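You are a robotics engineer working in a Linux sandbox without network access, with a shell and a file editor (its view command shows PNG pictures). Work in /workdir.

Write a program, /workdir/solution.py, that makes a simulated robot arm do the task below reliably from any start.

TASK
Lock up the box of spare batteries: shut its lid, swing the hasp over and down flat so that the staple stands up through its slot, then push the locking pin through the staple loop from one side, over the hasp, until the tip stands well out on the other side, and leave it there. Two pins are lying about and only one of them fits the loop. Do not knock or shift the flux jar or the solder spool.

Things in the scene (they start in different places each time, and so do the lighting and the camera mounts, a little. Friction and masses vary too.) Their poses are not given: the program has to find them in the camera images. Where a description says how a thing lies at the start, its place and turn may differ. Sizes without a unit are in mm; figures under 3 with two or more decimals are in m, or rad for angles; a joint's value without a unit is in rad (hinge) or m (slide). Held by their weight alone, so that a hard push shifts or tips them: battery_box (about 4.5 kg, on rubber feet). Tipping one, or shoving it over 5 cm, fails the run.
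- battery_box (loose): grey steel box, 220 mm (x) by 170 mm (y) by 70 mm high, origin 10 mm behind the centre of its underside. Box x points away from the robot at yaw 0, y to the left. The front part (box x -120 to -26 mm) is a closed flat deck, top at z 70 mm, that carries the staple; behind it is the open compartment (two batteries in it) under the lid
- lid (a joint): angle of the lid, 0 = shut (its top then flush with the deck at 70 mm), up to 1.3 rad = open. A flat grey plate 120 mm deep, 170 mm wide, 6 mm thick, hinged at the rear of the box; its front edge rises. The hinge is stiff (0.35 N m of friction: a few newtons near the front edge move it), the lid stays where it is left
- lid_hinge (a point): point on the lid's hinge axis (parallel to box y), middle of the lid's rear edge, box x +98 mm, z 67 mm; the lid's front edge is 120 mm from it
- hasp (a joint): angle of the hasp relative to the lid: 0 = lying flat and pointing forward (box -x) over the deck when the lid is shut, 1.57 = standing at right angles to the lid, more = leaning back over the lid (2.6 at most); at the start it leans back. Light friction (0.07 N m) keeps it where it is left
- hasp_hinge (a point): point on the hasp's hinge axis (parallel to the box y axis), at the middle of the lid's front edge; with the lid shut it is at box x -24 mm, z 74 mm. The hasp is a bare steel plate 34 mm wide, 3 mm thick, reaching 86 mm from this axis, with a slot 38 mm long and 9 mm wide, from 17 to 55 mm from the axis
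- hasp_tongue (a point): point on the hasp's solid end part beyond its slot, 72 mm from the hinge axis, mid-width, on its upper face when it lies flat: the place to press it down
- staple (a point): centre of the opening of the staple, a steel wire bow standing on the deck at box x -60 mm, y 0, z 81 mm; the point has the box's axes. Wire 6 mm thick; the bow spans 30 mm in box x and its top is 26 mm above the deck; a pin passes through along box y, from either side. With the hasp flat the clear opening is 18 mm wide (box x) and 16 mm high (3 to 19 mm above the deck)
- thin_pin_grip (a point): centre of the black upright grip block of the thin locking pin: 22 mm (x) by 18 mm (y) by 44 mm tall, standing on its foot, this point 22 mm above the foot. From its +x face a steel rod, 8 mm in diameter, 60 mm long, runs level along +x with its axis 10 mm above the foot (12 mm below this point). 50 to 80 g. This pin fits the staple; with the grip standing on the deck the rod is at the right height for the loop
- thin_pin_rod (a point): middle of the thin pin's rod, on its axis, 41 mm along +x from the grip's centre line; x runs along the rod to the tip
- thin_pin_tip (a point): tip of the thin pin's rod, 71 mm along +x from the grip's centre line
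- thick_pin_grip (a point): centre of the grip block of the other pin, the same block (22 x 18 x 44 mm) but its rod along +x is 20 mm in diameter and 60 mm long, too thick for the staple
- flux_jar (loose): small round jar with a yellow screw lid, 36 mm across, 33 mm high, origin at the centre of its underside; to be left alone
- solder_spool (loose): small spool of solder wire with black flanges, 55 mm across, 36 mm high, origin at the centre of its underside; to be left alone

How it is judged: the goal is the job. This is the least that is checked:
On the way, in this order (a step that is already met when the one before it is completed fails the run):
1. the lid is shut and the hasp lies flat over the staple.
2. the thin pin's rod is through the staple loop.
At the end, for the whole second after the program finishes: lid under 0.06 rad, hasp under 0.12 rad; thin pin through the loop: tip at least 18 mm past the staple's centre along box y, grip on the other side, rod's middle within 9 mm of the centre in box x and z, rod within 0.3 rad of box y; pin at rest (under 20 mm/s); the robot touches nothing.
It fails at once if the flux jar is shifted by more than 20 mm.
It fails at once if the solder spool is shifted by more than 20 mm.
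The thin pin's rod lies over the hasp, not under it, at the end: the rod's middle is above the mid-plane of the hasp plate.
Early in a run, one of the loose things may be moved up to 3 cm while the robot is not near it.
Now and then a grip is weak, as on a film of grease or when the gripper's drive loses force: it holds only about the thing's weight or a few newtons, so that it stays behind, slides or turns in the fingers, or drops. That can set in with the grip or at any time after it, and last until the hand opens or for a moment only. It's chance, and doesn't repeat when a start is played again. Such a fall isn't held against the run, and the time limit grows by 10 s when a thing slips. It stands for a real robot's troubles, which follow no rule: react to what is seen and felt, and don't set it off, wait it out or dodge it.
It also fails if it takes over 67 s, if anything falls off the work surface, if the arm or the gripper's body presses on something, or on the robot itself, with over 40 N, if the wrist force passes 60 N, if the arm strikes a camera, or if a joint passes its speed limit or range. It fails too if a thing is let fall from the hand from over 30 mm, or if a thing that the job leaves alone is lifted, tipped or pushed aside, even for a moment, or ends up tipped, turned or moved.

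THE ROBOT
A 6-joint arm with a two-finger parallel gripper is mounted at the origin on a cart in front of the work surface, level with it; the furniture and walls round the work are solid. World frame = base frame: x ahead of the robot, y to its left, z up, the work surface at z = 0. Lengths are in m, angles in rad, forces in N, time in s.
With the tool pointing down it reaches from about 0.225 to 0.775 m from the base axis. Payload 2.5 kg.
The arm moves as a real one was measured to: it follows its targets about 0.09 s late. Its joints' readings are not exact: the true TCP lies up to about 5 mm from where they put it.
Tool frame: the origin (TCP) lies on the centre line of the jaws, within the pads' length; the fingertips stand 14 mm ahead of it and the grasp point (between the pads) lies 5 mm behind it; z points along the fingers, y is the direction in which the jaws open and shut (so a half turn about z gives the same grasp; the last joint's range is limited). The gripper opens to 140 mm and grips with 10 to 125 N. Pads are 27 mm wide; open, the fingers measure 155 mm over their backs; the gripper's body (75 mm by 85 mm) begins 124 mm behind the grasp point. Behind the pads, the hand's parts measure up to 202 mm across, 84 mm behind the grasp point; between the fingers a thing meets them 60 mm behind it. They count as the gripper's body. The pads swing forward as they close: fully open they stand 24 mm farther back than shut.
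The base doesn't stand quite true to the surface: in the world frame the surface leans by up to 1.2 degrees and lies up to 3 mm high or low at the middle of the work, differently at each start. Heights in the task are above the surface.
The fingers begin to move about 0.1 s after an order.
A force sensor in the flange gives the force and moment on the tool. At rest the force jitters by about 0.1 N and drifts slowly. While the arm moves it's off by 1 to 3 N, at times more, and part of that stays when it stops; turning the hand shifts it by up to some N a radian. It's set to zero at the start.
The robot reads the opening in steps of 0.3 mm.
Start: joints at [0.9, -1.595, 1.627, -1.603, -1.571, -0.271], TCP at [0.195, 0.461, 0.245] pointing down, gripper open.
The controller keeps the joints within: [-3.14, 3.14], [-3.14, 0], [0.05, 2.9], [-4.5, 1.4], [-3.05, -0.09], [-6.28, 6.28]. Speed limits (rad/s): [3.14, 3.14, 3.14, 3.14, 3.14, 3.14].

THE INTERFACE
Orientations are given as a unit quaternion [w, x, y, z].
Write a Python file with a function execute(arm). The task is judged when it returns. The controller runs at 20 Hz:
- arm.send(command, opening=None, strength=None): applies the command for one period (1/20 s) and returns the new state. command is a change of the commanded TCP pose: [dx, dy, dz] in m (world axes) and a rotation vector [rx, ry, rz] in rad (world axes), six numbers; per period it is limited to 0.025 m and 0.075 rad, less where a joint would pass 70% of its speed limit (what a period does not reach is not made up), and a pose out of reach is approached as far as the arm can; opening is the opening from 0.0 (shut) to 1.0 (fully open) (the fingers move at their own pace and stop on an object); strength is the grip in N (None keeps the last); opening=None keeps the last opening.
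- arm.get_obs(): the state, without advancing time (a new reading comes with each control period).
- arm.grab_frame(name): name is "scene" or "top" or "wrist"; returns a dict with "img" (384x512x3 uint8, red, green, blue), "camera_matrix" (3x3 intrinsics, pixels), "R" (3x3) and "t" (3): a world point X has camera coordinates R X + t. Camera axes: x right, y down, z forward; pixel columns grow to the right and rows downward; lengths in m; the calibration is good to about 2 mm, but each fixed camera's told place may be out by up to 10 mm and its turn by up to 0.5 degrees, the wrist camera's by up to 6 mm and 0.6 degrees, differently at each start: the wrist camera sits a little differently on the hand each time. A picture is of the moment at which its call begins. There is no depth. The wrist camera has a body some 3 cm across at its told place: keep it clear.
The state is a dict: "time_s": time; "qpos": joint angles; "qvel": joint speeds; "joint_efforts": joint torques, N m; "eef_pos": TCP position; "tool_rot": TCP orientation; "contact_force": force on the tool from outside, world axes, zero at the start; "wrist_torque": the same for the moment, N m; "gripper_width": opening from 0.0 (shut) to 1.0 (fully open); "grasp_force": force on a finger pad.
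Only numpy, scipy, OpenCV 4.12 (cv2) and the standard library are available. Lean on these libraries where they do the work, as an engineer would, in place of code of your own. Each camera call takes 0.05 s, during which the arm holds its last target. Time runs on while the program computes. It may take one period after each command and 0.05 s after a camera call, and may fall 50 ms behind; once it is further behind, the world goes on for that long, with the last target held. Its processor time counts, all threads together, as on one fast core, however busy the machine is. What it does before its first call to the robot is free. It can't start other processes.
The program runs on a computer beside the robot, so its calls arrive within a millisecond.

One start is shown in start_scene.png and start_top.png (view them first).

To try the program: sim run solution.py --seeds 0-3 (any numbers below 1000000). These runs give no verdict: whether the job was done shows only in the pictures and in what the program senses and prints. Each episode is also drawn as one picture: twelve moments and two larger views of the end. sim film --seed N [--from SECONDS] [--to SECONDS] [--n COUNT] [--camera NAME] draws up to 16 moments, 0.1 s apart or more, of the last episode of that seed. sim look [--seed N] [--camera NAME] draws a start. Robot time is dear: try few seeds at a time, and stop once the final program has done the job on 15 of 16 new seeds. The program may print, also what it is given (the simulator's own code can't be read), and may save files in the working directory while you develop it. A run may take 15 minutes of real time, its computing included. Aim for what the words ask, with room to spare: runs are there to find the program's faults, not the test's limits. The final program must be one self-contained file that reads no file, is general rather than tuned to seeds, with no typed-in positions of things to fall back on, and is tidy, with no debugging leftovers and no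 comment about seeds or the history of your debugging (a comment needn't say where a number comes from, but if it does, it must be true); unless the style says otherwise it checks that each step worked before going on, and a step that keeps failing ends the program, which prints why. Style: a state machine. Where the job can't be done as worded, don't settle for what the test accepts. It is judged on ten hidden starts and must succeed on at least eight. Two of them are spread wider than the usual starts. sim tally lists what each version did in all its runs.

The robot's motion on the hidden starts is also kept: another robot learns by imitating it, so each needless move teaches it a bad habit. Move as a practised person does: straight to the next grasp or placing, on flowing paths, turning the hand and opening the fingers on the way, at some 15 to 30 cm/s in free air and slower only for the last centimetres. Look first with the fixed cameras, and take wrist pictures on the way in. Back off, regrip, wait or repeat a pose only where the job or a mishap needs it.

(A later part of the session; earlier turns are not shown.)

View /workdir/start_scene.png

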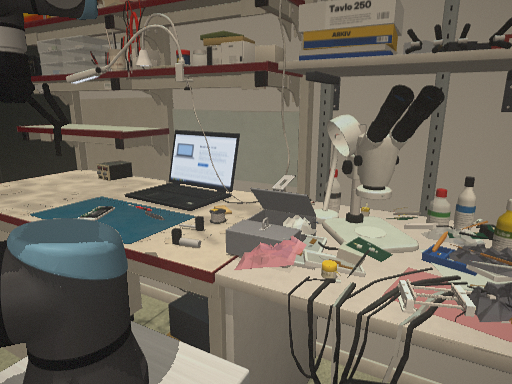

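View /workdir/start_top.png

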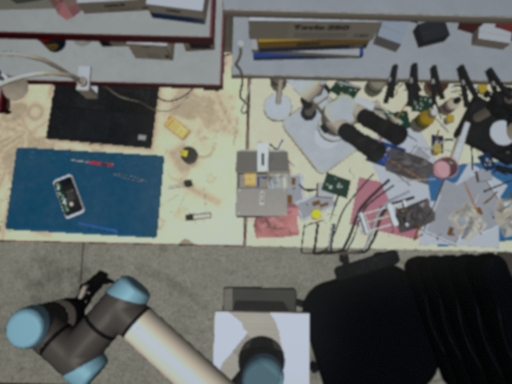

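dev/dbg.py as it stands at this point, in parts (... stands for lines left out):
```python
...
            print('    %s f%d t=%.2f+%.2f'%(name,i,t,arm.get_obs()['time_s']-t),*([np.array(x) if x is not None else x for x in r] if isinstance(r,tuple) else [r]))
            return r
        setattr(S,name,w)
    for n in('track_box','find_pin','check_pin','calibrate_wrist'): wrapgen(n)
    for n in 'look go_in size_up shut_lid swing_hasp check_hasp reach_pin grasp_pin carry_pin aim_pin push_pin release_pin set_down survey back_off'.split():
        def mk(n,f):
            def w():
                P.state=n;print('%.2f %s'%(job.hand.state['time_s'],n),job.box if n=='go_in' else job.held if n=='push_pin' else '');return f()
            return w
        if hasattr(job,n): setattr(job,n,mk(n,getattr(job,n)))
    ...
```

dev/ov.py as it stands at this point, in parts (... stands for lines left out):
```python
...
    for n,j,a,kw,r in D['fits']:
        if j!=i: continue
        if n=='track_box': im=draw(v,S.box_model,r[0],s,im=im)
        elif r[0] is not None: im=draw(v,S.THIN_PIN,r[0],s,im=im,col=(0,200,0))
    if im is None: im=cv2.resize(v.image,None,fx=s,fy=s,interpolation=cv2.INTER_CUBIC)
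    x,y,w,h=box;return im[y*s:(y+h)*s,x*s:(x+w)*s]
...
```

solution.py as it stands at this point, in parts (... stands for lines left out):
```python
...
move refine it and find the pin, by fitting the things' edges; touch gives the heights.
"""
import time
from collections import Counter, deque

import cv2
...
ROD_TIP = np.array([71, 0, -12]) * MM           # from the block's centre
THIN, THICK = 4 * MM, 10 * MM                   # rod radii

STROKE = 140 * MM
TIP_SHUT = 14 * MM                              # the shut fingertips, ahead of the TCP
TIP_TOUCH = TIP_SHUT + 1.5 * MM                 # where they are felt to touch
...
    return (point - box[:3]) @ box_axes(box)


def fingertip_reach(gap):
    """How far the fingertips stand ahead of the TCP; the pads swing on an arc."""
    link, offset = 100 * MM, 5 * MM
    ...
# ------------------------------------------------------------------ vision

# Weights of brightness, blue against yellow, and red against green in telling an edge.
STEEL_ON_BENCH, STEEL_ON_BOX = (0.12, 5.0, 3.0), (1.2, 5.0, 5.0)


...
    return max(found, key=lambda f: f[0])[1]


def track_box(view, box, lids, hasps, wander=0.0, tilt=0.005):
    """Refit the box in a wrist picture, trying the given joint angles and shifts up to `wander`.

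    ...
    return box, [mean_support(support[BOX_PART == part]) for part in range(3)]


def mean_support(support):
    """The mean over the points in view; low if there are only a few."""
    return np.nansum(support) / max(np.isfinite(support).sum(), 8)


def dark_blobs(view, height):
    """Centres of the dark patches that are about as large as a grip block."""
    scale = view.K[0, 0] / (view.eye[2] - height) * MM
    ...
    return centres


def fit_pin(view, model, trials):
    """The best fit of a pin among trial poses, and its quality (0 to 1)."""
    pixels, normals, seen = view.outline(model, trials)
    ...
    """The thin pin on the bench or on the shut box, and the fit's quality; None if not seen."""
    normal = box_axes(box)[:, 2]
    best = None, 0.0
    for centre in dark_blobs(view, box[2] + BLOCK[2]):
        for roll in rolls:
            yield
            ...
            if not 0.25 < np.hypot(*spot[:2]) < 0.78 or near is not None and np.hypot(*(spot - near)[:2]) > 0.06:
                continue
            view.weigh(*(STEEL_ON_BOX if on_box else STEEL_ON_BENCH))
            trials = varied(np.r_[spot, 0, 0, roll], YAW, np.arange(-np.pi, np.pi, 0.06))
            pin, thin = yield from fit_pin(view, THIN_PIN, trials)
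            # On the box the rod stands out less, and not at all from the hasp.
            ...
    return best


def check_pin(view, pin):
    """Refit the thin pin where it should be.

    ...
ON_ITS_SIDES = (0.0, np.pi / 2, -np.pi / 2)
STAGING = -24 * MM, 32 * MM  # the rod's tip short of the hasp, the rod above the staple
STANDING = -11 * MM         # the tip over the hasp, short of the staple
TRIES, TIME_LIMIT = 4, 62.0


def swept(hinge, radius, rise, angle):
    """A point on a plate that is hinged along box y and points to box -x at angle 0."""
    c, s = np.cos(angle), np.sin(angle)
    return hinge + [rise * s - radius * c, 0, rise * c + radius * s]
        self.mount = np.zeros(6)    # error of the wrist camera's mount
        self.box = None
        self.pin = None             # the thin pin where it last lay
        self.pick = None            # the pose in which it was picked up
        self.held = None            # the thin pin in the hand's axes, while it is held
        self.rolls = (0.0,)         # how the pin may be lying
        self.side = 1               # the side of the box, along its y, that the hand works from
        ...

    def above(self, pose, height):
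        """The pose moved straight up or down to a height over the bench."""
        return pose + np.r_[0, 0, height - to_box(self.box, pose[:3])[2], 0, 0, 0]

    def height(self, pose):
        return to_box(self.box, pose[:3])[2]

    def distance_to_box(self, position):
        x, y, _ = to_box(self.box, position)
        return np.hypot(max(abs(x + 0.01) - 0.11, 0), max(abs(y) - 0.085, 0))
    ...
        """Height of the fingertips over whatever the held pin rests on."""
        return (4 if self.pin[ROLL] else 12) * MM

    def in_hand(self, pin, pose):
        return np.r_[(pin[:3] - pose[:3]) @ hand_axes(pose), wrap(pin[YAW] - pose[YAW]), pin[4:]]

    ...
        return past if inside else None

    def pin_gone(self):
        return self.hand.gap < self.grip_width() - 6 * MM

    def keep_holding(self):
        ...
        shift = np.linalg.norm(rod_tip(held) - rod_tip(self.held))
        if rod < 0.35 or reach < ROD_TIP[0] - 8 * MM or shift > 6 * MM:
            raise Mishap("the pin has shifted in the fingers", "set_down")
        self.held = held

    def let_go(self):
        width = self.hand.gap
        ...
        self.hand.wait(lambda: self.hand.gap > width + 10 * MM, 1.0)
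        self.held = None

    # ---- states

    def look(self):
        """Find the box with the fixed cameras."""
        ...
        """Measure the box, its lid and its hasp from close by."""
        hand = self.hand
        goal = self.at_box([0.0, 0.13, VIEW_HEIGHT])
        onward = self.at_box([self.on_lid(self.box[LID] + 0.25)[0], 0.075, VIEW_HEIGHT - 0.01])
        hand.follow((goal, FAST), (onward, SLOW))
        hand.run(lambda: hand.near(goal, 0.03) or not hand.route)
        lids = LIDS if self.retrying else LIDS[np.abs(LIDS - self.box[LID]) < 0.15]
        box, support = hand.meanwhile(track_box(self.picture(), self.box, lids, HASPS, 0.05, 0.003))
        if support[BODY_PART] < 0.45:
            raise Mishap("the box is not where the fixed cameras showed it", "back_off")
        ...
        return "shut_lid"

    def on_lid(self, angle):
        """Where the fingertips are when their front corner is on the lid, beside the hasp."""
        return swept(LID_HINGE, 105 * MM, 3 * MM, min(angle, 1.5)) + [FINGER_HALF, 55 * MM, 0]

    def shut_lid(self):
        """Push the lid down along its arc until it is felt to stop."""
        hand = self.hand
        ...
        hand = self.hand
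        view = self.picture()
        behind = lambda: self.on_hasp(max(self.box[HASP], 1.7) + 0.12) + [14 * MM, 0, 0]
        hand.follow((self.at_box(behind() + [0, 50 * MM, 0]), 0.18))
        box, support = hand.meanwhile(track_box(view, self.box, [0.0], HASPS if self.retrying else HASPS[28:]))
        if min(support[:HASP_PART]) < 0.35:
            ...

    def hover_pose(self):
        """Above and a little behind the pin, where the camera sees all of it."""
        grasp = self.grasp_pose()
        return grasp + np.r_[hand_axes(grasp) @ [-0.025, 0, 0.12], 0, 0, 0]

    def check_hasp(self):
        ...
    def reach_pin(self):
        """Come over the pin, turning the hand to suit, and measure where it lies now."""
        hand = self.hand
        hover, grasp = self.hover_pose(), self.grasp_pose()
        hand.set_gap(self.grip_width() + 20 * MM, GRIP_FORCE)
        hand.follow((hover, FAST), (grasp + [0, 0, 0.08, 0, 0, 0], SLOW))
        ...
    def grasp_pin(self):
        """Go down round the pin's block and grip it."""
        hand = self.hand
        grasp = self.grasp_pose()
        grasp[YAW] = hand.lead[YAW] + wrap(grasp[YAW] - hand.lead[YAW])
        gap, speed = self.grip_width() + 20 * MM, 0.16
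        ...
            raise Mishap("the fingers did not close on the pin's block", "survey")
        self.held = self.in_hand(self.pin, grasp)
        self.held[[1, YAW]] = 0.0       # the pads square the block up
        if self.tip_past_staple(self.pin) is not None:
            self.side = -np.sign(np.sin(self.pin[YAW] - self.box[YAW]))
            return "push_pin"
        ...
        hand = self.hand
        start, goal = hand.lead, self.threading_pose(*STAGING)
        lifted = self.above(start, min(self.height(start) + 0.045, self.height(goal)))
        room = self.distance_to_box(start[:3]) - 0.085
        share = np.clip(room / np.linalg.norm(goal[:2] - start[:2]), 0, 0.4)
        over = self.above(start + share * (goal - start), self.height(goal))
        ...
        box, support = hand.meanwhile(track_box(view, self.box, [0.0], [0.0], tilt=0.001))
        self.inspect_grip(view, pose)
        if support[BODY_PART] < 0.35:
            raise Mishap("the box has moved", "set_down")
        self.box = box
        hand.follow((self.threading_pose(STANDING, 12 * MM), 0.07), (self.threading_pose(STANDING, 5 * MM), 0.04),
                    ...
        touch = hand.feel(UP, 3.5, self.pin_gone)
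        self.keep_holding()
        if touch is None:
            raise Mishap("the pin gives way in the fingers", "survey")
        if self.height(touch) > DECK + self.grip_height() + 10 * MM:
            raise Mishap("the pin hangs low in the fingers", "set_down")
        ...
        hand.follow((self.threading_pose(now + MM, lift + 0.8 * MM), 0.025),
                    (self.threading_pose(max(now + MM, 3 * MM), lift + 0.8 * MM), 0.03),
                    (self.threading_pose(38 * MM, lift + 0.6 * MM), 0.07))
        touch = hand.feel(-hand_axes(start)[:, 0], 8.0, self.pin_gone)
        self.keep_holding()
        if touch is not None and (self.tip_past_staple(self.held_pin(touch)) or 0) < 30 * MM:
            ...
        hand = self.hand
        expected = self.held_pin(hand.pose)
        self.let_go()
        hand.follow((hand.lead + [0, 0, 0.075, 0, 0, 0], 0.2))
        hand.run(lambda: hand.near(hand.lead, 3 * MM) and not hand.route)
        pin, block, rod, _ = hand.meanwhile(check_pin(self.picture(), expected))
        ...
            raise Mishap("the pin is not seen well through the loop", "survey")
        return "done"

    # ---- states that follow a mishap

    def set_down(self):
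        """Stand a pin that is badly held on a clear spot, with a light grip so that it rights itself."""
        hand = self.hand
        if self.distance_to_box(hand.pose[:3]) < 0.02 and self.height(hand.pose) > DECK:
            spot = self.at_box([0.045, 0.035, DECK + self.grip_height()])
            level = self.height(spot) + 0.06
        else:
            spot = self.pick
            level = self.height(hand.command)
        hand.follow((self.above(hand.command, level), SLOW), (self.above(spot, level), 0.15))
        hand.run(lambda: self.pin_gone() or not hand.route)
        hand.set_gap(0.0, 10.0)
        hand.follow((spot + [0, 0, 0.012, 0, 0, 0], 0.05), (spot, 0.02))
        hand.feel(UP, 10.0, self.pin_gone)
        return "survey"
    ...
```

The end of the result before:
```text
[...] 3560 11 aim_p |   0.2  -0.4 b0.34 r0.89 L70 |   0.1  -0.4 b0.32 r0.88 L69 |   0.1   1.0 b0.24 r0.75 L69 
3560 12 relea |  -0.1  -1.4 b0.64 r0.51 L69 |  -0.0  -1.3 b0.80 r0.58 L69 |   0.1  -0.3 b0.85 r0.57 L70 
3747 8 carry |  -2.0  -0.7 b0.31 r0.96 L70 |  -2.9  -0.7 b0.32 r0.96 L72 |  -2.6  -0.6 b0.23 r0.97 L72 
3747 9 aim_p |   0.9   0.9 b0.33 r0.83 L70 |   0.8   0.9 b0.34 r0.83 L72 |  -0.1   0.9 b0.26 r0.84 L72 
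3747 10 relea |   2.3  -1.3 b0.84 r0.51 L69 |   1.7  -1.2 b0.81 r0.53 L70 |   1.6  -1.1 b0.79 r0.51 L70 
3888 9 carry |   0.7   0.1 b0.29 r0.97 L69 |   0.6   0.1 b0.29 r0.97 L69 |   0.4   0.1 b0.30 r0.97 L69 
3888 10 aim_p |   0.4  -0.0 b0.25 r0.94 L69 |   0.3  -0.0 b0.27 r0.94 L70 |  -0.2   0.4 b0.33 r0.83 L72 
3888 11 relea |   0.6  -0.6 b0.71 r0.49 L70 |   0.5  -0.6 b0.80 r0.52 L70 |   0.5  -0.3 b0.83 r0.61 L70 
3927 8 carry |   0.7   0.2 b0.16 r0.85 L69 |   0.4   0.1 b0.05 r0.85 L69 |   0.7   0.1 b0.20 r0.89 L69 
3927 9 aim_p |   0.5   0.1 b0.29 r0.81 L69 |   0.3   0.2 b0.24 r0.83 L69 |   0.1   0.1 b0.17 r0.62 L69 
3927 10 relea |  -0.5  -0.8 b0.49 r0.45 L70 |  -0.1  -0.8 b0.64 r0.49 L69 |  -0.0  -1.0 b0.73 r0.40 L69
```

```bash
cd /workdir; cp solution.py dev/v1.py; python3 - <<'E'
s=open('solution.py').read()
def rep(a,b):
    global s
    assert s.count(a)>=1,a
    s=s.replace(a,b)
def between(a,b,new):
    global s
    i=s.index(a);j=s.index(b,i);s=s[:i]+new+s[j:]
rep("(1.2, 5.0, 5.0)","(0.4, 6.0, 6.0)")
rep("Counter, deque","Counter, deque, namedtuple")
between("def track_box","def mean_support",'''def fit_box(view, box, lids, hasps, rise, tilt):
    spread = np.array([8 * MM, 8 * MM, rise, 0.05, tilt, tilt, 0.05, 0.1])
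    spread[[LID, HASP]] *= [len(lids) > 1, len(hasps) > 1]
    for reaches in ((6, 3), (3, 2)):
        yield
        box = best_angle(view, best_angle(view, box, LID, lids), HASP, hasps)
        yield
        box, support = view.fit(box_model, box, spread, reaches)
    box[4:6] *= MAX_LEAN / max(np.hypot(*box[4:6]), MAX_LEAN)
    return box, support


def track_box(view, box, lids, hasps, wander=0.04, rise=1.5 * MM, tilt=0.004):
    """Refit the box in a wrist picture, trying the given joint angles and shifts up to `wander`.

    Returns the estimate and the mean support of the body's, the lid's and the hasp's edges."""
    steps = np.arange(-wander, wander + MM, 4 * MM)
    shifts, found = grid(steps, steps), []
    for trial in varied(box, YAW, box[YAW] + np.linspace(-0.1, 0.1, 5)):
        yield
        scores = view.slide(box_model, trial, shifts, 2.5)
        trial[:2] += shifts[scores.argmax()]
        found.append((scores.max(), trial))
    moved = max(found, key=lambda f: f[0])[1]
    fits = [(yield from fit_box(view, moved, lids, hasps, rise, tilt))]
    if np.linalg.norm(fits[0][0][:2] - box[:2]) > 3 * MM:
        fits.append((yield from fit_box(view, box, lids, hasps, rise, tilt)))
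    box, support = max(fits, key=lambda f: np.nansum(f[1]))
    return box, [mean_support(support[BOX_PART == part]) for part in range(3)]


''')
rep("STROKE = 140","MAX_LEAN = np.radians(1.2)                      # of the bench\n\nSTROKE = 140")
between("def dark_blobs","def fit_pin",'''def dark_patches(view, height, size, ratios):
    """Contours of the dark patches narrower than `size` mm, and the picture's pixels per mm."""
    scale = view.K[0, 0] / (view.eye[2] - height) * MM
    grey = cv2.blur(cv2.cvtColor(view.image, cv2.COLOR_RGB2GRAY), (3, 3))
    around = cv2.morphologyEx(grey * view.free, cv2.MORPH_CLOSE, np.ones((int(size * scale) | 1,) * 2))
    contours = []
    for ratio in ratios:
        dark = cv2.morphologyEx(np.uint8(grey < np.float32(ratio) * around) & view.free,
                                cv2.MORPH_OPEN, np.ones((3, 3)))
        contours += cv2.findContours(dark, cv2.RETR_EXTERNAL, cv2.CHAIN_APPROX_SIMPLE)[0]
    return [c for c in contours if cv2.contourArea(c) > 200 * scale**2], scale


def block_centres(view, height):
    """Centres of the dark patches that are about as large as a grip block."""
    contours, scale = dark_patches(view, height, 45, (0.55, 0.42, 0.3))
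    centres = []
    for contour in contours:
        m, sides = cv2.moments(contour), np.array(cv2.minAreaRect(contour)[1])
        if 0.65 * sides.prod() < m["m00"] < 1500 * scale**2 and 12 * scale < sides.min() <= sides.max() < 65 * scale:
            centre = np.array([m["m10"], m["m01"]]) / m["m00"]
            centres = [c for c in centres if np.linalg.norm(c - centre) > 3 * scale] + [centre]
    return centres


def all_headings(spot, roll):
    return varied(np.r_[spot, 0, 0, roll], YAW, np.arange(-np.pi, np.pi, 0.06))


''')
rep("dark_blobs(view, box[2] + BLOCK[2])","block_centres(view, box[2] + BLOCK[2])")
rep("trials = varied(np.r_[spot, 0, 0, roll], YAW, np.arange(-np.pi, np.pi, 0.06))","trials = all_headings(spot, roll)")
rep("def check_pin(",'''def find_neighbours(view, box, pin):
    """The spool and the thick pin if they stand near the thin one, as upright cylinders [x, y, radius]."""
    normal, level = box_axes(box)[:, 2], from_box(box, [0, 0, BLOCK[2]])
    contours, scale = dark_patches(view, level[2], 80, (0.42,))
    cylinders = []
    for contour in contours:
        yield
        centre, radius = cv2.minEnclosingCircle(contour)
        spot, radius = view.cast(centre, level, normal), radius / scale * MM
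        if 15 * MM < np.hypot(*(spot - pin[:3])[:2]) < 0.13 and radius < 45 * MM and box_distance(box, spot) > 8 * MM:
            cylinders.append([*spot[:2], radius])
            if radius < 25 * MM:
                view.weigh(*STEEL_ON_BENCH)
                thick, quality = yield from fit_pin(view, THICK_PIN, all_headings(spot, 0.0))
                if quality > 0.2:
                    cylinders += [[*p[:2], THICK] for p in place(pin_axes(thick), thick[:3], ROD_AXIS[::2])]
    return np.reshape(cylinders, (-1, 3))


def check_pin(''')
rep("def fingertip_reach",'''def box_distance(box, points):
    """How far points are from the box in plan view."""
    local = to_box(box, points)
    return np.hypot(np.maximum(np.abs(local[..., 0] + 0.0075) - 0.1125, 0), np.maximum(np.abs(local[..., 1]) - 0.085, 0))


def fingertip_reach''')
between("    def distance_to_box","    def in_hand",'''    def rest_height(self):
        """Height of the block's centre over whatever the pin rests on."""
        return BLOCK[1] if self.pin[ROLL] else BLOCK[2]

    def grasps(self):
        """Ways to take the pin, the best first: low on the block, jaws across the rod, camera over it."""
        pin, yaw = self.pin, self.across_box() + wrap(self.pin[YAW] - self.across_box())
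        if pin[ROLL]:
            width, low, rises = 2 * BLOCK[2], 4, (0, 4)
            endwise = [(0, -np.sign(pin[ROLL]) * off, 0) for off in (9, 14)]
        else:
            width, low, rises = 2 * BLOCK[1], 12, (0, 7, 14)
            endwise = [(0, off, rise) for rise in (7, 14) for off in (0, 6, -6)]
        ways = [(0.0, width, 20, (0, 0, 0))]
        ways += [(0.0, width, 9, (off, 0, rise)) for rise in rises for off in (0, 8, -8)]
        ways += [(self.side * np.pi / 2, 2 * BLOCK[0], 9, offset) for offset in endwise]
        foot = pin[:3] + UP * (low * MM - self.rest_height())
        return [Grasp(np.r_[foot + turn("z", yaw) @ offset * MM, yaw + twist, self.box[4:6]], width, slack * MM)
                for twist, width, slack, offset in ways]

    def room(self, grasp, neighbours):
        """The least distance from the open fingers to the box and the pin's neighbours."""
        below_deck = DECK - self.height(grasp.pose)
        if below_deck < 0:
            return np.inf
        inner = (grasp.width + grasp.slack) / 2

        def corners(up):
            back = inner + FINGER_HALF + 0.14 * up      # the fingers thicken upwards
            outline = grid((-15 * MM, 0, 15 * MM), (-back, -inner, inner, back), (0,))
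            return place(hand_axes(grasp.pose), grasp.pose[:3], outline)

        gaps = np.linalg.norm(corners(0.025)[:, None, :2] - neighbours[:, :2], axis=2) - neighbours[:, 2]
        return min(box_distance(self.box, corners(below_deck)).min(), gaps.min(initial=np.inf))

    def grip_height(self):
        """Height of the fingertips over whatever the held pin rests on."""
        return self.rest_height() - self.held[2]

''')
rep("TRIES, TIME_LIMIT = 4, 62.0\n",'TRIES, TIME_LIMIT = 4, 62.0\n\n# The hand\'s pose, the block\'s width between the jaws, and how much wider they open.\nGrasp = namedtuple("Grasp", "pose width slack")\n')
rep("        self.pick = None            # the pose in which it was picked up\n","        self.grasp = None           # how it is taken\n")
rep("self.hand.gap < self.grip_width() - 6 * MM","self.hand.gap < self.grasp.width - 6 * MM")
between("        self.held = held\n","    # ---- states\n",'''        self.held[:2] += (held - self.held)[:2] * [1, 0]      # the pads fix its place across the jaws

    def close_on_pin(self):
        hand = self.hand
        hand.set_gap(0.0, GRIP_FORCE)
        hand.wait(lambda: hand.state["grasp_force"] > 0.6 * GRIP_FORCE or self.pin_gone(), 0.9)
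        if abs(hand.gap - self.grasp.width) > 3 * MM:
            self.let_go()
            raise Mishap("the fingers did not close on the pin's block", "survey")

    def let_go(self):
        hand, grasp = self.hand, self.grasp
        gap = max(hand.gap, grasp.width) + grasp.slack
        hand.set_gap(gap, GRIP_FORCE)
        hand.wait(lambda: hand.gap > gap - 0.5 * grasp.slack, 1.0)
        self.held = None

''')
rep("self.held[:2] += (held - self.held)[:2] * [1, 0]      # the pads","self.held[0] = held[0]      # the pads")
rep("self.box, lids, HASPS, 0.05, 0.003))","self.box, lids, HASPS, 0.052, 4 * MM, 0.003))")
rep('''beside the hasp."""
        return swept(LID_HINGE, 105 * MM, 3 * MM, min(angle, 1.5)) + [FINGER_HALF, 55 * MM, 0]''','''beside the hasp.

        The spot has some 3 cm of lid all round it, in case the box is shifted meanwhile."""
        return swept(LID_HINGE, 98 * MM, 3 * MM, min(angle, 1.5)) + [FINGER_HALF, 63 * MM, 0]''')
rep("self.on_lid(self.box[LID] + 0.25)[0], 0.075,","self.on_lid(self.box[LID] + 0.25)[0], 0.08,")
rep("behind() + [0, 50 * MM, 0]","behind() + [0, 60 * MM, 0]")
rep("        grasp = self.grasp_pose()\n        return grasp + np.r_[hand_axes(grasp)","        grasp = self.grasps()[0].pose\n        return grasp + np.r_[hand_axes(grasp)")
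between("        hover, grasp = self.hover_pose()","        if self.tip_past_staple(self.pin) is not None",'''        hover, grasp = self.hover_pose(), self.grasps()[0]
        hand.set_gap(grasp.width + grasp.slack, GRIP_FORCE)
        hand.follow((hover, FAST), (raised(grasp.pose, 0.085), SLOW))
        hand.run(lambda: hand.near(hover, 0.02, 0.5) or not hand.route and hand.near(hand.lead, 0.03))
        view = self.picture()
        pin, _ = hand.meanwhile(find_pin(view, self.box, (self.pin[ROLL],), self.pin[:3]))
        if pin is None:
            raise Mishap("the pin is not where it was", "survey")
        self.pin = pin
        self.neighbours = hand.meanwhile(find_neighbours(view, self.box, pin))
        return "grasp_pin"

    def grasp_pin(self):
        """Go down round the pin's block, in the first way that has room, and grip it."""
        hand = self.hand
        self.grasp = max(self.grasps(), key=lambda g: min(self.room(g, self.neighbours), 4 * MM))
        pose = self.grasp.pose
        pose[YAW] = hand.lead[YAW] + wrap(pose[YAW] - hand.lead[YAW])
        speed = 0.16 if self.room(self.grasp, self.neighbours) > 2 * MM else 0.03
        hand.set_gap(self.grasp.width + self.grasp.slack, GRIP_FORCE)
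        hand.follow((raised(pose, 0.078), 0.2), (raised(pose, 0.015), speed),
                    (pose, 0.025 if self.pin[ROLL] else min(speed, 0.07)))
        touch = hand.feel(UP, 6.0, lambda: hand.near(pose, 3 * MM))
        if touch is not None:
            if touch[2] > pose[2] + 8 * MM:
                raise Mishap("the fingers met something on the way down", "survey")
            self.pin[2] += touch[2] + 3 * MM - pose[2]
            pose[2] = touch[2] + 3 * MM
            hand.follow((pose, 0.03))
        self.rolls = ON_ITS_SIDES
        self.close_on_pin()
        self.held = self.in_hand(self.pin, pose)
        self.held[1] = 0.0      # the pads centre the block
''')
rep("def swept(",'''def raised(pose, by):
    return pose + [0, 0, by, 0, 0, 0]


def swept(''')
rep("return pose + np.r_[0, 0, height - to_box(self.box, pose[:3])[2], 0, 0, 0]","return raised(pose, height - self.height(pose))")
rep("        self.grasp = None ","        self.neighbours = None      # what stands near it\n        self.grasp = None ")
rep("self.distance_to_box(start[:3])","box_distance(self.box, start[:3])")
rep("self.distance_to_box(hand.pose[:3])","box_distance(self.box, hand.pose[:3])")
rep("spot = self.pick\n","spot = self.grasp.pose\n")
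rep("            spot = self.at_box([0.045, 0.035, DECK + self.grip_height()])\n","            spot = self.at_box([0.045, 0.035, DECK + self.grip_height()])\n            spot[YAW] -= self.held[YAW]\n")
rep("(spot + [0, 0, 0.012, 0, 0, 0], 0.05)","(raised(spot, 0.012), 0.05)")
rep("hand.lead + [0, 0, 0.075, 0, 0, 0]","raised(hand.lead, 0.075)")
rep("-hand_axes(start)[:, 0], 8.0","-pin_axes(self.held_pin(start))[:, 0], 8.0")
rep('"the pin gives way in the fingers", "survey"','"the pin gives way in the fingers", "regrip"')
rep('''            raise Mishap("the box has moved", "set_down")''','''            raise Mishap("the box is not seen well enough to aim", "set_down")''')
rep("    def set_down(self):",'''    def regrip(self):
        """The pin stands on the deck, in line, but slides in the fingers: take a fresh grip."""
        hand, held, height = self.hand, self.held, self.grip_height()
        self.let_go()
        hand.follow((self.above(hand.lead, DECK + height), 0.06))
        hand.run(lambda: not hand.route)
        self.close_on_pin()
        self.held = held
        hand.follow((raised(hand.lead, -4 * MM), FEEL))
        if hand.feel(UP, 3.5) is None:
            raise Mishap("the pin still gives way in the fingers", "survey")
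        return "push_pin"

    def set_down(self):''')
open('solution.py','w').write(s)
s=open('dev/dbg.py').read()
s=s.replace("'calibrate_wrist'):","'calibrate_wrist','find_neighbours'):").replace("release_pin set_down","release_pin regrip set_down").replace("job.held if n=='push_pin'","job.held if n in('push_pin','carry_pin')")
open('dev/dbg.py','w').write(s)
E
sed -i "s/        elif r\[0\] is not None/        elif n=='find_neighbours': pass\n        elif r[0] is not None/" dev/ov.py
sim run dev/dbg.py --seeds 5-10
```

```text
seed 5: ran (16.73 s, 0.13 s of it while the program computed)
  peaks (forces smoothed over 0.04 s; joint_speed as a share of its limit): {'wrist_N': 21.67, 'joint_speed': 0.4}
  printed:
    0.00 look 
    0.00 go_in [ 0.5256  0.0007  0.     -0.0874  0.      0.      0.48    2.1   ]
        calibrate_wrist f2 t=0.28+0.00 [ 0.0009 -0.0048 -0.     -0.0001  0.0004  0.0008]
        find_pin f3 t=1.53+0.10 [ 0.4914  0.1772  0.022  -0.1137  0.      0.    ] 0.6512748170512366
    1.68 size_up 
        track_box f4 t=2.58+0.10 [ 0.5281 -0.0004 -0.0017 -0.0932  0.0065 -0.0034  0.4949  1.8913] [0.7579 0.5127 0.6842]
    2.73 shut_lid 
        touch [ 8.2729 63.0909 72.5103]
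    4.48 swing_hasp 
        track_box f5 t=4.53+0.05 [ 0.5286  0.0007 -0.0009 -0.0891  0.01   -0.0064  0.      1.9662] [0.7334 0.5934 0.5736]
        touch [-94.1335   0.0304  74.9399]
    7.28 check_hasp 
        track_box f6 t=7.83+0.05 [ 0.529   0.0001  0.0001 -0.0946  0.0094 -0.0062  0.      0.0038] [0.6871 0.673  0.6441]
    7.93 reach_pin 
        find_pin f7 t=8.83+0.05 [ 0.5096  0.1649  0.0235 -0.124   0.      0.    ] 0.6062626781407503
        find_neighbours f7 t=8.93+0.00 [[0.585  0.2584 0.0179]
     [0.5922 0.2419 0.01  ]
     [0.5952 0.2356 0.01  ]
     [0.5982 0.2293 0.01  ]
     [0.6012 0.2229 0.01  ]
     [0.6041 0.2166 0.01  ]
     [0.6071 0.2103 0.01  ]
     [0.6101 0.2039 0.01  ]
     [0.6131 0.1976 0.01  ]]
    8.98 grasp_pin 
    10.23 carry_pin [0.0001 0.     0.01   0.     0.     0.    ]
        check_pin f8 t=10.78+0.00 [ 0.509   0.1647  0.0745 -0.1272  0.      0.    ] 0.37174969740078556 0.9008734420068851 0.07050000000000001
    10.83 aim_pin 
        track_box f9 t=11.98+0.05 [ 0.5284  0.     -0.0005 -0.0884  0.0096 -0.0064  0.      0.    ] [0.7533 0.5704 0.7228]
        check_pin f9 t=12.08+0.00 [ 0.482   0.1087  0.1247 -1.4503  0.      0.    ] 0.289997094364951 0.9056199625592551 0.069
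        touch [-59.8897  81.8958  82.102 ]
    13.08 push_pin [-0.0003  0.      0.01    0.      0.      0.    ]
    14.43 release_pin 
        check_pin f10 t=15.38+0.00 [ 0.4705  0.038   0.0925 -1.6514  0.      0.    ] 0.7608661657568425 0.6657710430863082 0.07050000000000001
    Locked after 15.4 s.
    key 3483
seed 6: ran (20.45 s)
  peaks (forces smoothed over 0.04 s; joint_speed as a share of its limit): {'wrist_N': 16.2, 'joint_speed': 0.45}
  printed:
    0.00 look 
    0.00 go_in [ 0.5259  0.0731  0.     -0.049   0.      0.      0.83    2.1   ]
        calibrate_wrist f2 t=0.15+0.00 [ 0.0015  0.0012 -0.005  -0.0005 -0.0007 -0.0024]
        find_pin f3 t=1.40+0.00 None 0.0
        find_pin f4 t=1.95+0.10 [0.6756 0.1744 0.022  1.5044 0.     0.    ] 0.6828656415059824
    2.10 size_up 
        track_box f5 t=2.45+0.15 [ 0.5283  0.0786  0.0038 -0.0511  0.0048 -0.0028  0.8284  2.0997] [0.8561 0.7879 0.6923]
    2.65 shut_lid 
        touch [ 8.0784 62.9329 70.9187]
    4.70 swing_hasp 
        track_box f6 t=4.75+0.05 [ 0.5282  0.0785  0.0042 -0.0486  0.0037 -0.0022  0.      2.1089] [0.818  0.8318 0.6358]
        touch [-94.0957  -0.0117  74.9558]
    7.60 check_hasp 
        track_box f7 t=8.20+0.05 [ 0.5283  0.0785  0.0049 -0.0524  0.0026  0.0014  0.      0.0393] [0.7248 0.7529 0.6142]
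    8.30 reach_pin 
        find_pin f8 t=10.25+0.05 [0.6552 0.1637 0.027  1.5081 0.     0.    ] 0.844442816230571
        find_neighbours f8 t=10.35+0.00 [[0.6508 0.2928 0.0343]]
    10.40 grasp_pin 
    12.55 carry_pin [ 0.006   0.      0.003  -1.5708  0.      0.    ]
        check_pin f9 t=13.10+0.00 [0.6562 0.1641 0.0779 1.5058 0.     0.    ] 0.43838289423943533 0.8321044027119924 0.069
    13.15 aim_pin 
        track_box f10 t=15.45+0.05 [ 0.5274  0.0778  0.0047 -0.0426  0.0029  0.0017  0.      0.    ] [0.6415 0.7581 0.5099]
        check_pin f10 t=15.55+0.00 [ 0.4849  0.1797  0.1291 -1.4192  0.      0.    ] 0.3924032355676443 0.948590141679321 0.0675
        touch [-64.6076  82.0576  84.8993]
    16.85 push_pin [ 0.0047  0.      0.003  -1.5708  0.      0.    ]
    18.20 release_pin 
        check_pin f11 t=19.10+0.00 [ 0.4675  0.113   0.0935 -1.6119  0.      0.    ] 0.8319983532872965 0.5622484531752914 0.07050000000000001
    Locked after 19.1 s.
    key 3746
seed 7: ran (16.0 s)
  peaks (forces smoothed over 0.04 s; joint_speed as a share of its limit): {'wrist_N': 18.06, 'joint_speed': 0.35}
  printed:
    0.00 look 
    0.00 go_in [ 0.5639  0.044   0.     -0.1003  0.      0.      0.55    2.1   ]
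        calibrate_wrist f2 t=0.15+0.00 [-0.0015  0.0004 -0.0025 -0.0007 -0.0007 -0.0032]
        find_pin f3 t=1.40+0.05 [ 0.488   0.2607  0.022  -1.9102  0.      0.    ] 0.5742671958537664
    1.50 size_up 
        track_box f4 t=2.45+0.10 [ 0.5647  0.0456  0.0013 -0.1094  0.007  -0.0042  0.587   2.0994] [0.7493 0.5829 0.6542]
    2.60 shut_lid 
        touch [ 8.1886 63.0492 73.0263]
    4.35 swing_hasp 
        track_box f5 t=4.40+0.15 [ 0.5886  0.0537  0.0027 -0.1082  0.0136 -0.0125  0.      2.2341] [0.7801 0.6278 0.628 ]
        touch [-94.0208   0.0252  74.2055]
    7.50 check_hasp 
        track_box f6 t=8.05+0.10 [ 0.5884  0.054   0.004  -0.1103  0.0117 -0.0132  0.      0.0074] [0.7626 0.628  0.6104]
    8.20 reach_pin 
        find_pin f7 t=8.85+0.00 [ 0.4888  0.2631  0.0271 -1.8981  0.      0.    ] 0.6284793037446866
        find_neighbours f7 t=8.90+0.00 [[0.5722 0.2382 0.0159]
     [0.557  0.2276 0.01  ]
     [0.5512 0.2236 0.01  ]
     [0.5454 0.2197 0.01  ]
     [0.5396 0.2157 0.01  ]
     [0.5338 0.2118 0.01  ]
     [0.528  0.2079 0.01  ]
     [0.5223 0.2039 0.01  ]
     [0.5165 0.2    0.01  ]]
    8.95 grasp_pin 
    10.05 carry_pin [-0.0002  0.      0.01    0.      0.      0.    ]
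        check_pin f8 t=10.60+0.00 [ 0.491   0.2575  0.0769 -1.8843  0.      0.    ] 0.34402513591288525 0.9382421479688898 0.069
    10.65 aim_pin 
        track_box f9 t=11.20+0.05 [ 0.5885  0.0536  0.0038 -0.1061  0.0118 -0.0134  0.      0.    ] [0.7634 0.7083 0.6869]
        check_pin f9 t=11.30+0.00 [ 0.5325  0.1667  0.1272 -1.6991  0.      0.    ] 0.2766599136859569 0.8634442120939354 0.069
        touch [-59.5239  82.7103  81.7044]
    12.35 push_pin [0.0004 0.     0.01   0.     0.     0.    ]
    13.70 release_pin 
        check_pin f10 t=14.65+0.00 [ 0.5312  0.0922  0.096  -1.6613  0.      0.    ] 0.7903931090222538 0.6121895030152342 0.07050000000000001
    Locked after 14.7 s.
    key 3560
seed 8: ran (17.07 s, 0.17 s of it while the program computed)
  peaks (forces smoothed over 0.04 s; joint_speed as a share of its limit): {'wrist_N': 15.25, 'joint_speed': 0.41}
  printed:
    0.00 look 
    0.00 go_in [0.5837 0.0783 0.     0.1129 0.     0.     0.83   2.1   ]
        calibrate_wrist f2 t=0.33+0.00 [-0.0024  0.0016 -0.002  -0.0001  0.0012  0.0023]
        find_pin f3 t=1.52+0.10 [0.5614 0.2554 0.022  0.4152 0.     0.    ] 0.528798472931813
    1.68 size_up 
        track_box f4 t=2.48+0.15 [ 0.5848  0.0842 -0.0016  0.1075  0.0017 -0.0006  0.8142  1.9375] [0.8858 0.7272 0.7561]
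    2.67 shut_lid 
        touch [ 8.0885 62.957  73.1371]
    4.58 swing_hasp 
        track_box f5 t=4.62+0.05 [ 0.5855  0.085   0.0003  0.1131 -0.0001 -0.0024  0.      1.9736] [0.795  0.5518 0.402 ]
        touch [-94.1245  -0.0341  75.0757]
    7.38 check_hasp 
        track_box f6 t=7.92+0.05 [ 0.5863  0.0847  0.002   0.1138 -0.003  -0.0005  0.      0.0336] [0.5863 0.6758 0.5118]
    8.03 reach_pin 
        find_pin f7 t=9.12+0.00 [0.5601 0.2588 0.0234 0.4028 0.     0.    ] 0.5358246772303299
        find_neighbours f7 t=9.18+0.00 []
    9.22 grasp_pin 
    10.43 carry_pin [-0.    0.    0.01  0.    0.    0.  ]
        check_pin f8 t=10.97+0.00 [0.5595 0.2574 0.0743 0.3715 0.     0.    ] 0.3750166141006482 0.9421476781727522 0.069
    11.03 aim_pin 
        track_box f9 t=12.32+0.05 [ 0.5855  0.084   0.0013  0.1089 -0.0028 -0.0006  0.      0.    ] [0.5671 0.53   0.6924]
        check_pin f9 t=12.43+0.00 [ 0.5207  0.1824  0.1255 -1.2441  0.      0.    ] 0.2812792650386782 0.7049818197056084 0.069
        touch [-59.6807  81.8395  82.5523]
    13.43 push_pin [-0.0001  0.      0.01    0.      0.      0.    ]
    14.78 release_pin 
        check_pin f10 t=15.72+0.00 [ 0.5217  0.1104  0.0946 -1.4612  0.      0.    ] 0.8340217782108079 0.2964094499807759 0.069
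    Locked after 15.8 s.
    key 3566
seed 9: ran (16.95 s, 0.1 s of it while the program computed)
  peaks (forces smoothed over 0.04 s; joint_speed as a share of its limit): {'wrist_N': 16.95, 'joint_speed': 0.34}
  printed:
    0.00 look 
    0.00 go_in [0.6278 0.0527 0.     0.0987 0.     0.     0.76   2.1   ]
        calibrate_wrist f2 t=0.25+0.00 [ 0.0021 -0.0002 -0.0018  0.0003  0.0002 -0.0006]
        find_pin f3 t=1.45+0.05 [ 0.5366  0.3391  0.022  -0.4399  0.      0.    ] 0.42533339180387497
    1.55 size_up 
        track_box f4 t=2.45+0.10 [ 0.6191  0.0505  0.0013  0.1079 -0.0021 -0.0004  0.7114  2.2704] [0.8461 0.8237 0.6143]
    2.60 shut_lid 
        touch [ 7.8359 62.8427 69.1213]
    4.70 swing_hasp 
        track_box f5 t=4.75+0.05 [ 0.619   0.0517  0.001   0.1117 -0.0065  0.001   0.      2.2054] [0.7406 0.5486 0.5273]
        touch [-94.1409  -0.0352  73.6485]
    7.75 check_hasp 
        track_box f6 t=8.30+0.05 [ 0.6195  0.0526  0.0013  0.1089 -0.0111  0.0008  0.     -0.0006] [0.634  0.4935 0.5872]
    8.40 reach_pin 
        find_pin f7 t=9.40+0.00 [ 0.5327  0.3417  0.0201 -0.4347  0.      0.    ] 0.6209688659296821
        find_neighbours f7 t=9.45+0.00 []
    9.50 grasp_pin 
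    10.65 carry_pin [0.   0.   0.01 0.   0.   0.  ]
        check_pin f8 t=11.20+0.00 [ 0.5331  0.3316  0.0661 -0.4879  0.      0.    ] 0.213264403418942 0.9333464142506411 0.069
    11.25 aim_pin 
        track_box f9 t=12.05+0.05 [ 0.6191  0.0499  0.002   0.1099 -0.011   0.0008  0.      0.    ] [0.6575 0.6578 0.6347]
        check_pin f9 t=12.15+0.00 [ 0.5483  0.1548  0.1228 -1.389   0.      0.    ] 0.300833779414476 0.8842144485080271 0.07050000000000001
        touch [-60.0749  81.6874  80.0532]
    13.30 push_pin [-0.0001  0.      0.01    0.      0.      0.    ]
    14.65 release_pin 
        check_pin f10 t=15.60+0.00 [ 0.5559  0.0765  0.0926 -1.4693  0.      0.    ] 0.702100171613291 0.43132422394857556 0.07050000000000001
    Locked after 15.7 s.
    key 3674
seed 10: ran (18.79 s, 0.14 s of it while the program computed)
  peaks (forces smoothed over 0.04 s; joint_speed as a share of its limit): {'wrist_N': 18.37, 'joint_speed': 0.42}
  printed:
    0.00 look 
    0.00 go_in [ 0.5194  0.0108  0.     -0.1471  0.      0.      0.62    2.1   ]
        calibrate_wrist f2 t=0.29+0.00 [-0.0041  0.0025  0.0022  0.0001 -0.0013 -0.0032]
        find_pin f3 t=1.54+0.00 None 0.0
        find_pin f4 t=2.14+0.10 [0.6338 0.2393 0.022  1.1194 0.     0.    ] 0.7264915984673579
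    2.29 size_up 
        track_box f5 t=2.64+0.10 [ 0.5225  0.0062  0.0025 -0.1424  0.0045 -0.0027  0.6378  1.8308] [0.8258 0.7382 0.6859]
    2.79 shut_lid 
        touch [ 7.6769 63.0272 71.2637]
    4.69 swing_hasp 
        track_box f6 t=4.74+0.10 [ 0.5084  0.0161  0.0025 -0.1416  0.0012 -0.002   0.      1.9032] [0.7427 0.5132 0.2177]
        touch [-94.0408  -0.0069  75.3692]
    7.89 check_hasp 
        track_box f7 t=8.44+0.05 [ 0.5086  0.016   0.0034 -0.144   0.0012  0.      0.      0.0113] [0.6826 0.7115 0.5481]
    8.54 reach_pin 
        find_pin f8 t=10.34+0.00 [0.6304 0.2371 0.0257 1.1255 0.     0.    ] 0.8905240169759
        find_neighbours f8 t=10.39+0.00 [[0.5248 0.2518 0.0161]
     [0.5191 0.2363 0.01  ]
     [0.5166 0.2297 0.01  ]
     [0.514  0.2232 0.01  ]
     [0.5115 0.2167 0.01  ]
     [0.5089 0.2102 0.01  ]
     [0.5063 0.2037 0.01  ]
     [0.5038 0.1972 0.01  ]
     [0.5012 0.1906 0.01  ]
     [0.7157 0.2376 0.0312]]
    10.44 grasp_pin 
    11.64 carry_pin [0.   0.   0.01 0.   0.   0.  ]
        check_pin f9 t=12.19+0.00 [0.6263 0.2339 0.0686 1.0574 0.     0.    ] 0.36377708632379063 0.9771439935493904 0.069
    12.24 aim_pin 
        track_box f10 t=14.09+0.05 [ 0.5082  0.0161  0.0031 -0.14    0.0014 -0.0002  0.      0.    ] [0.7576 0.6704 0.609 ]
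        check_pin f10 t=14.19+0.00 [ 0.4763  0.1282  0.1275 -1.4898  0.      0.    ] 0.3840310292127603 0.8015705001291447 0.07050000000000001
        touch [-60.0358  81.4627  82.8826]
    15.14 push_pin [-0.0006  0.      0.01    0.      0.      0.    ]
    16.49 release_pin 
        check_pin f11 t=17.44+0.00 [ 0.4541  0.0572  0.0968 -1.7289  0.      0.    ] 0.8099043653134478 0.3604985649338333 0.069
    Locked after 17.5 s.
    key 3805
seed 5 drawn, picture: /workdir/pics/film_32_5.png
seed 6 drawn, picture: /workdir/pics/film_32_6.png
seed 7 drawn, picture: /workdir/pics/film_32_7.png
seed 8 drawn, picture: /workdir/pics/film_32_8.png
seed 9 drawn, picture: /workdir/pics/film_32_9.png
seed 10 drawn, picture: /workdir/pics/film_32_10.png
6 run
```

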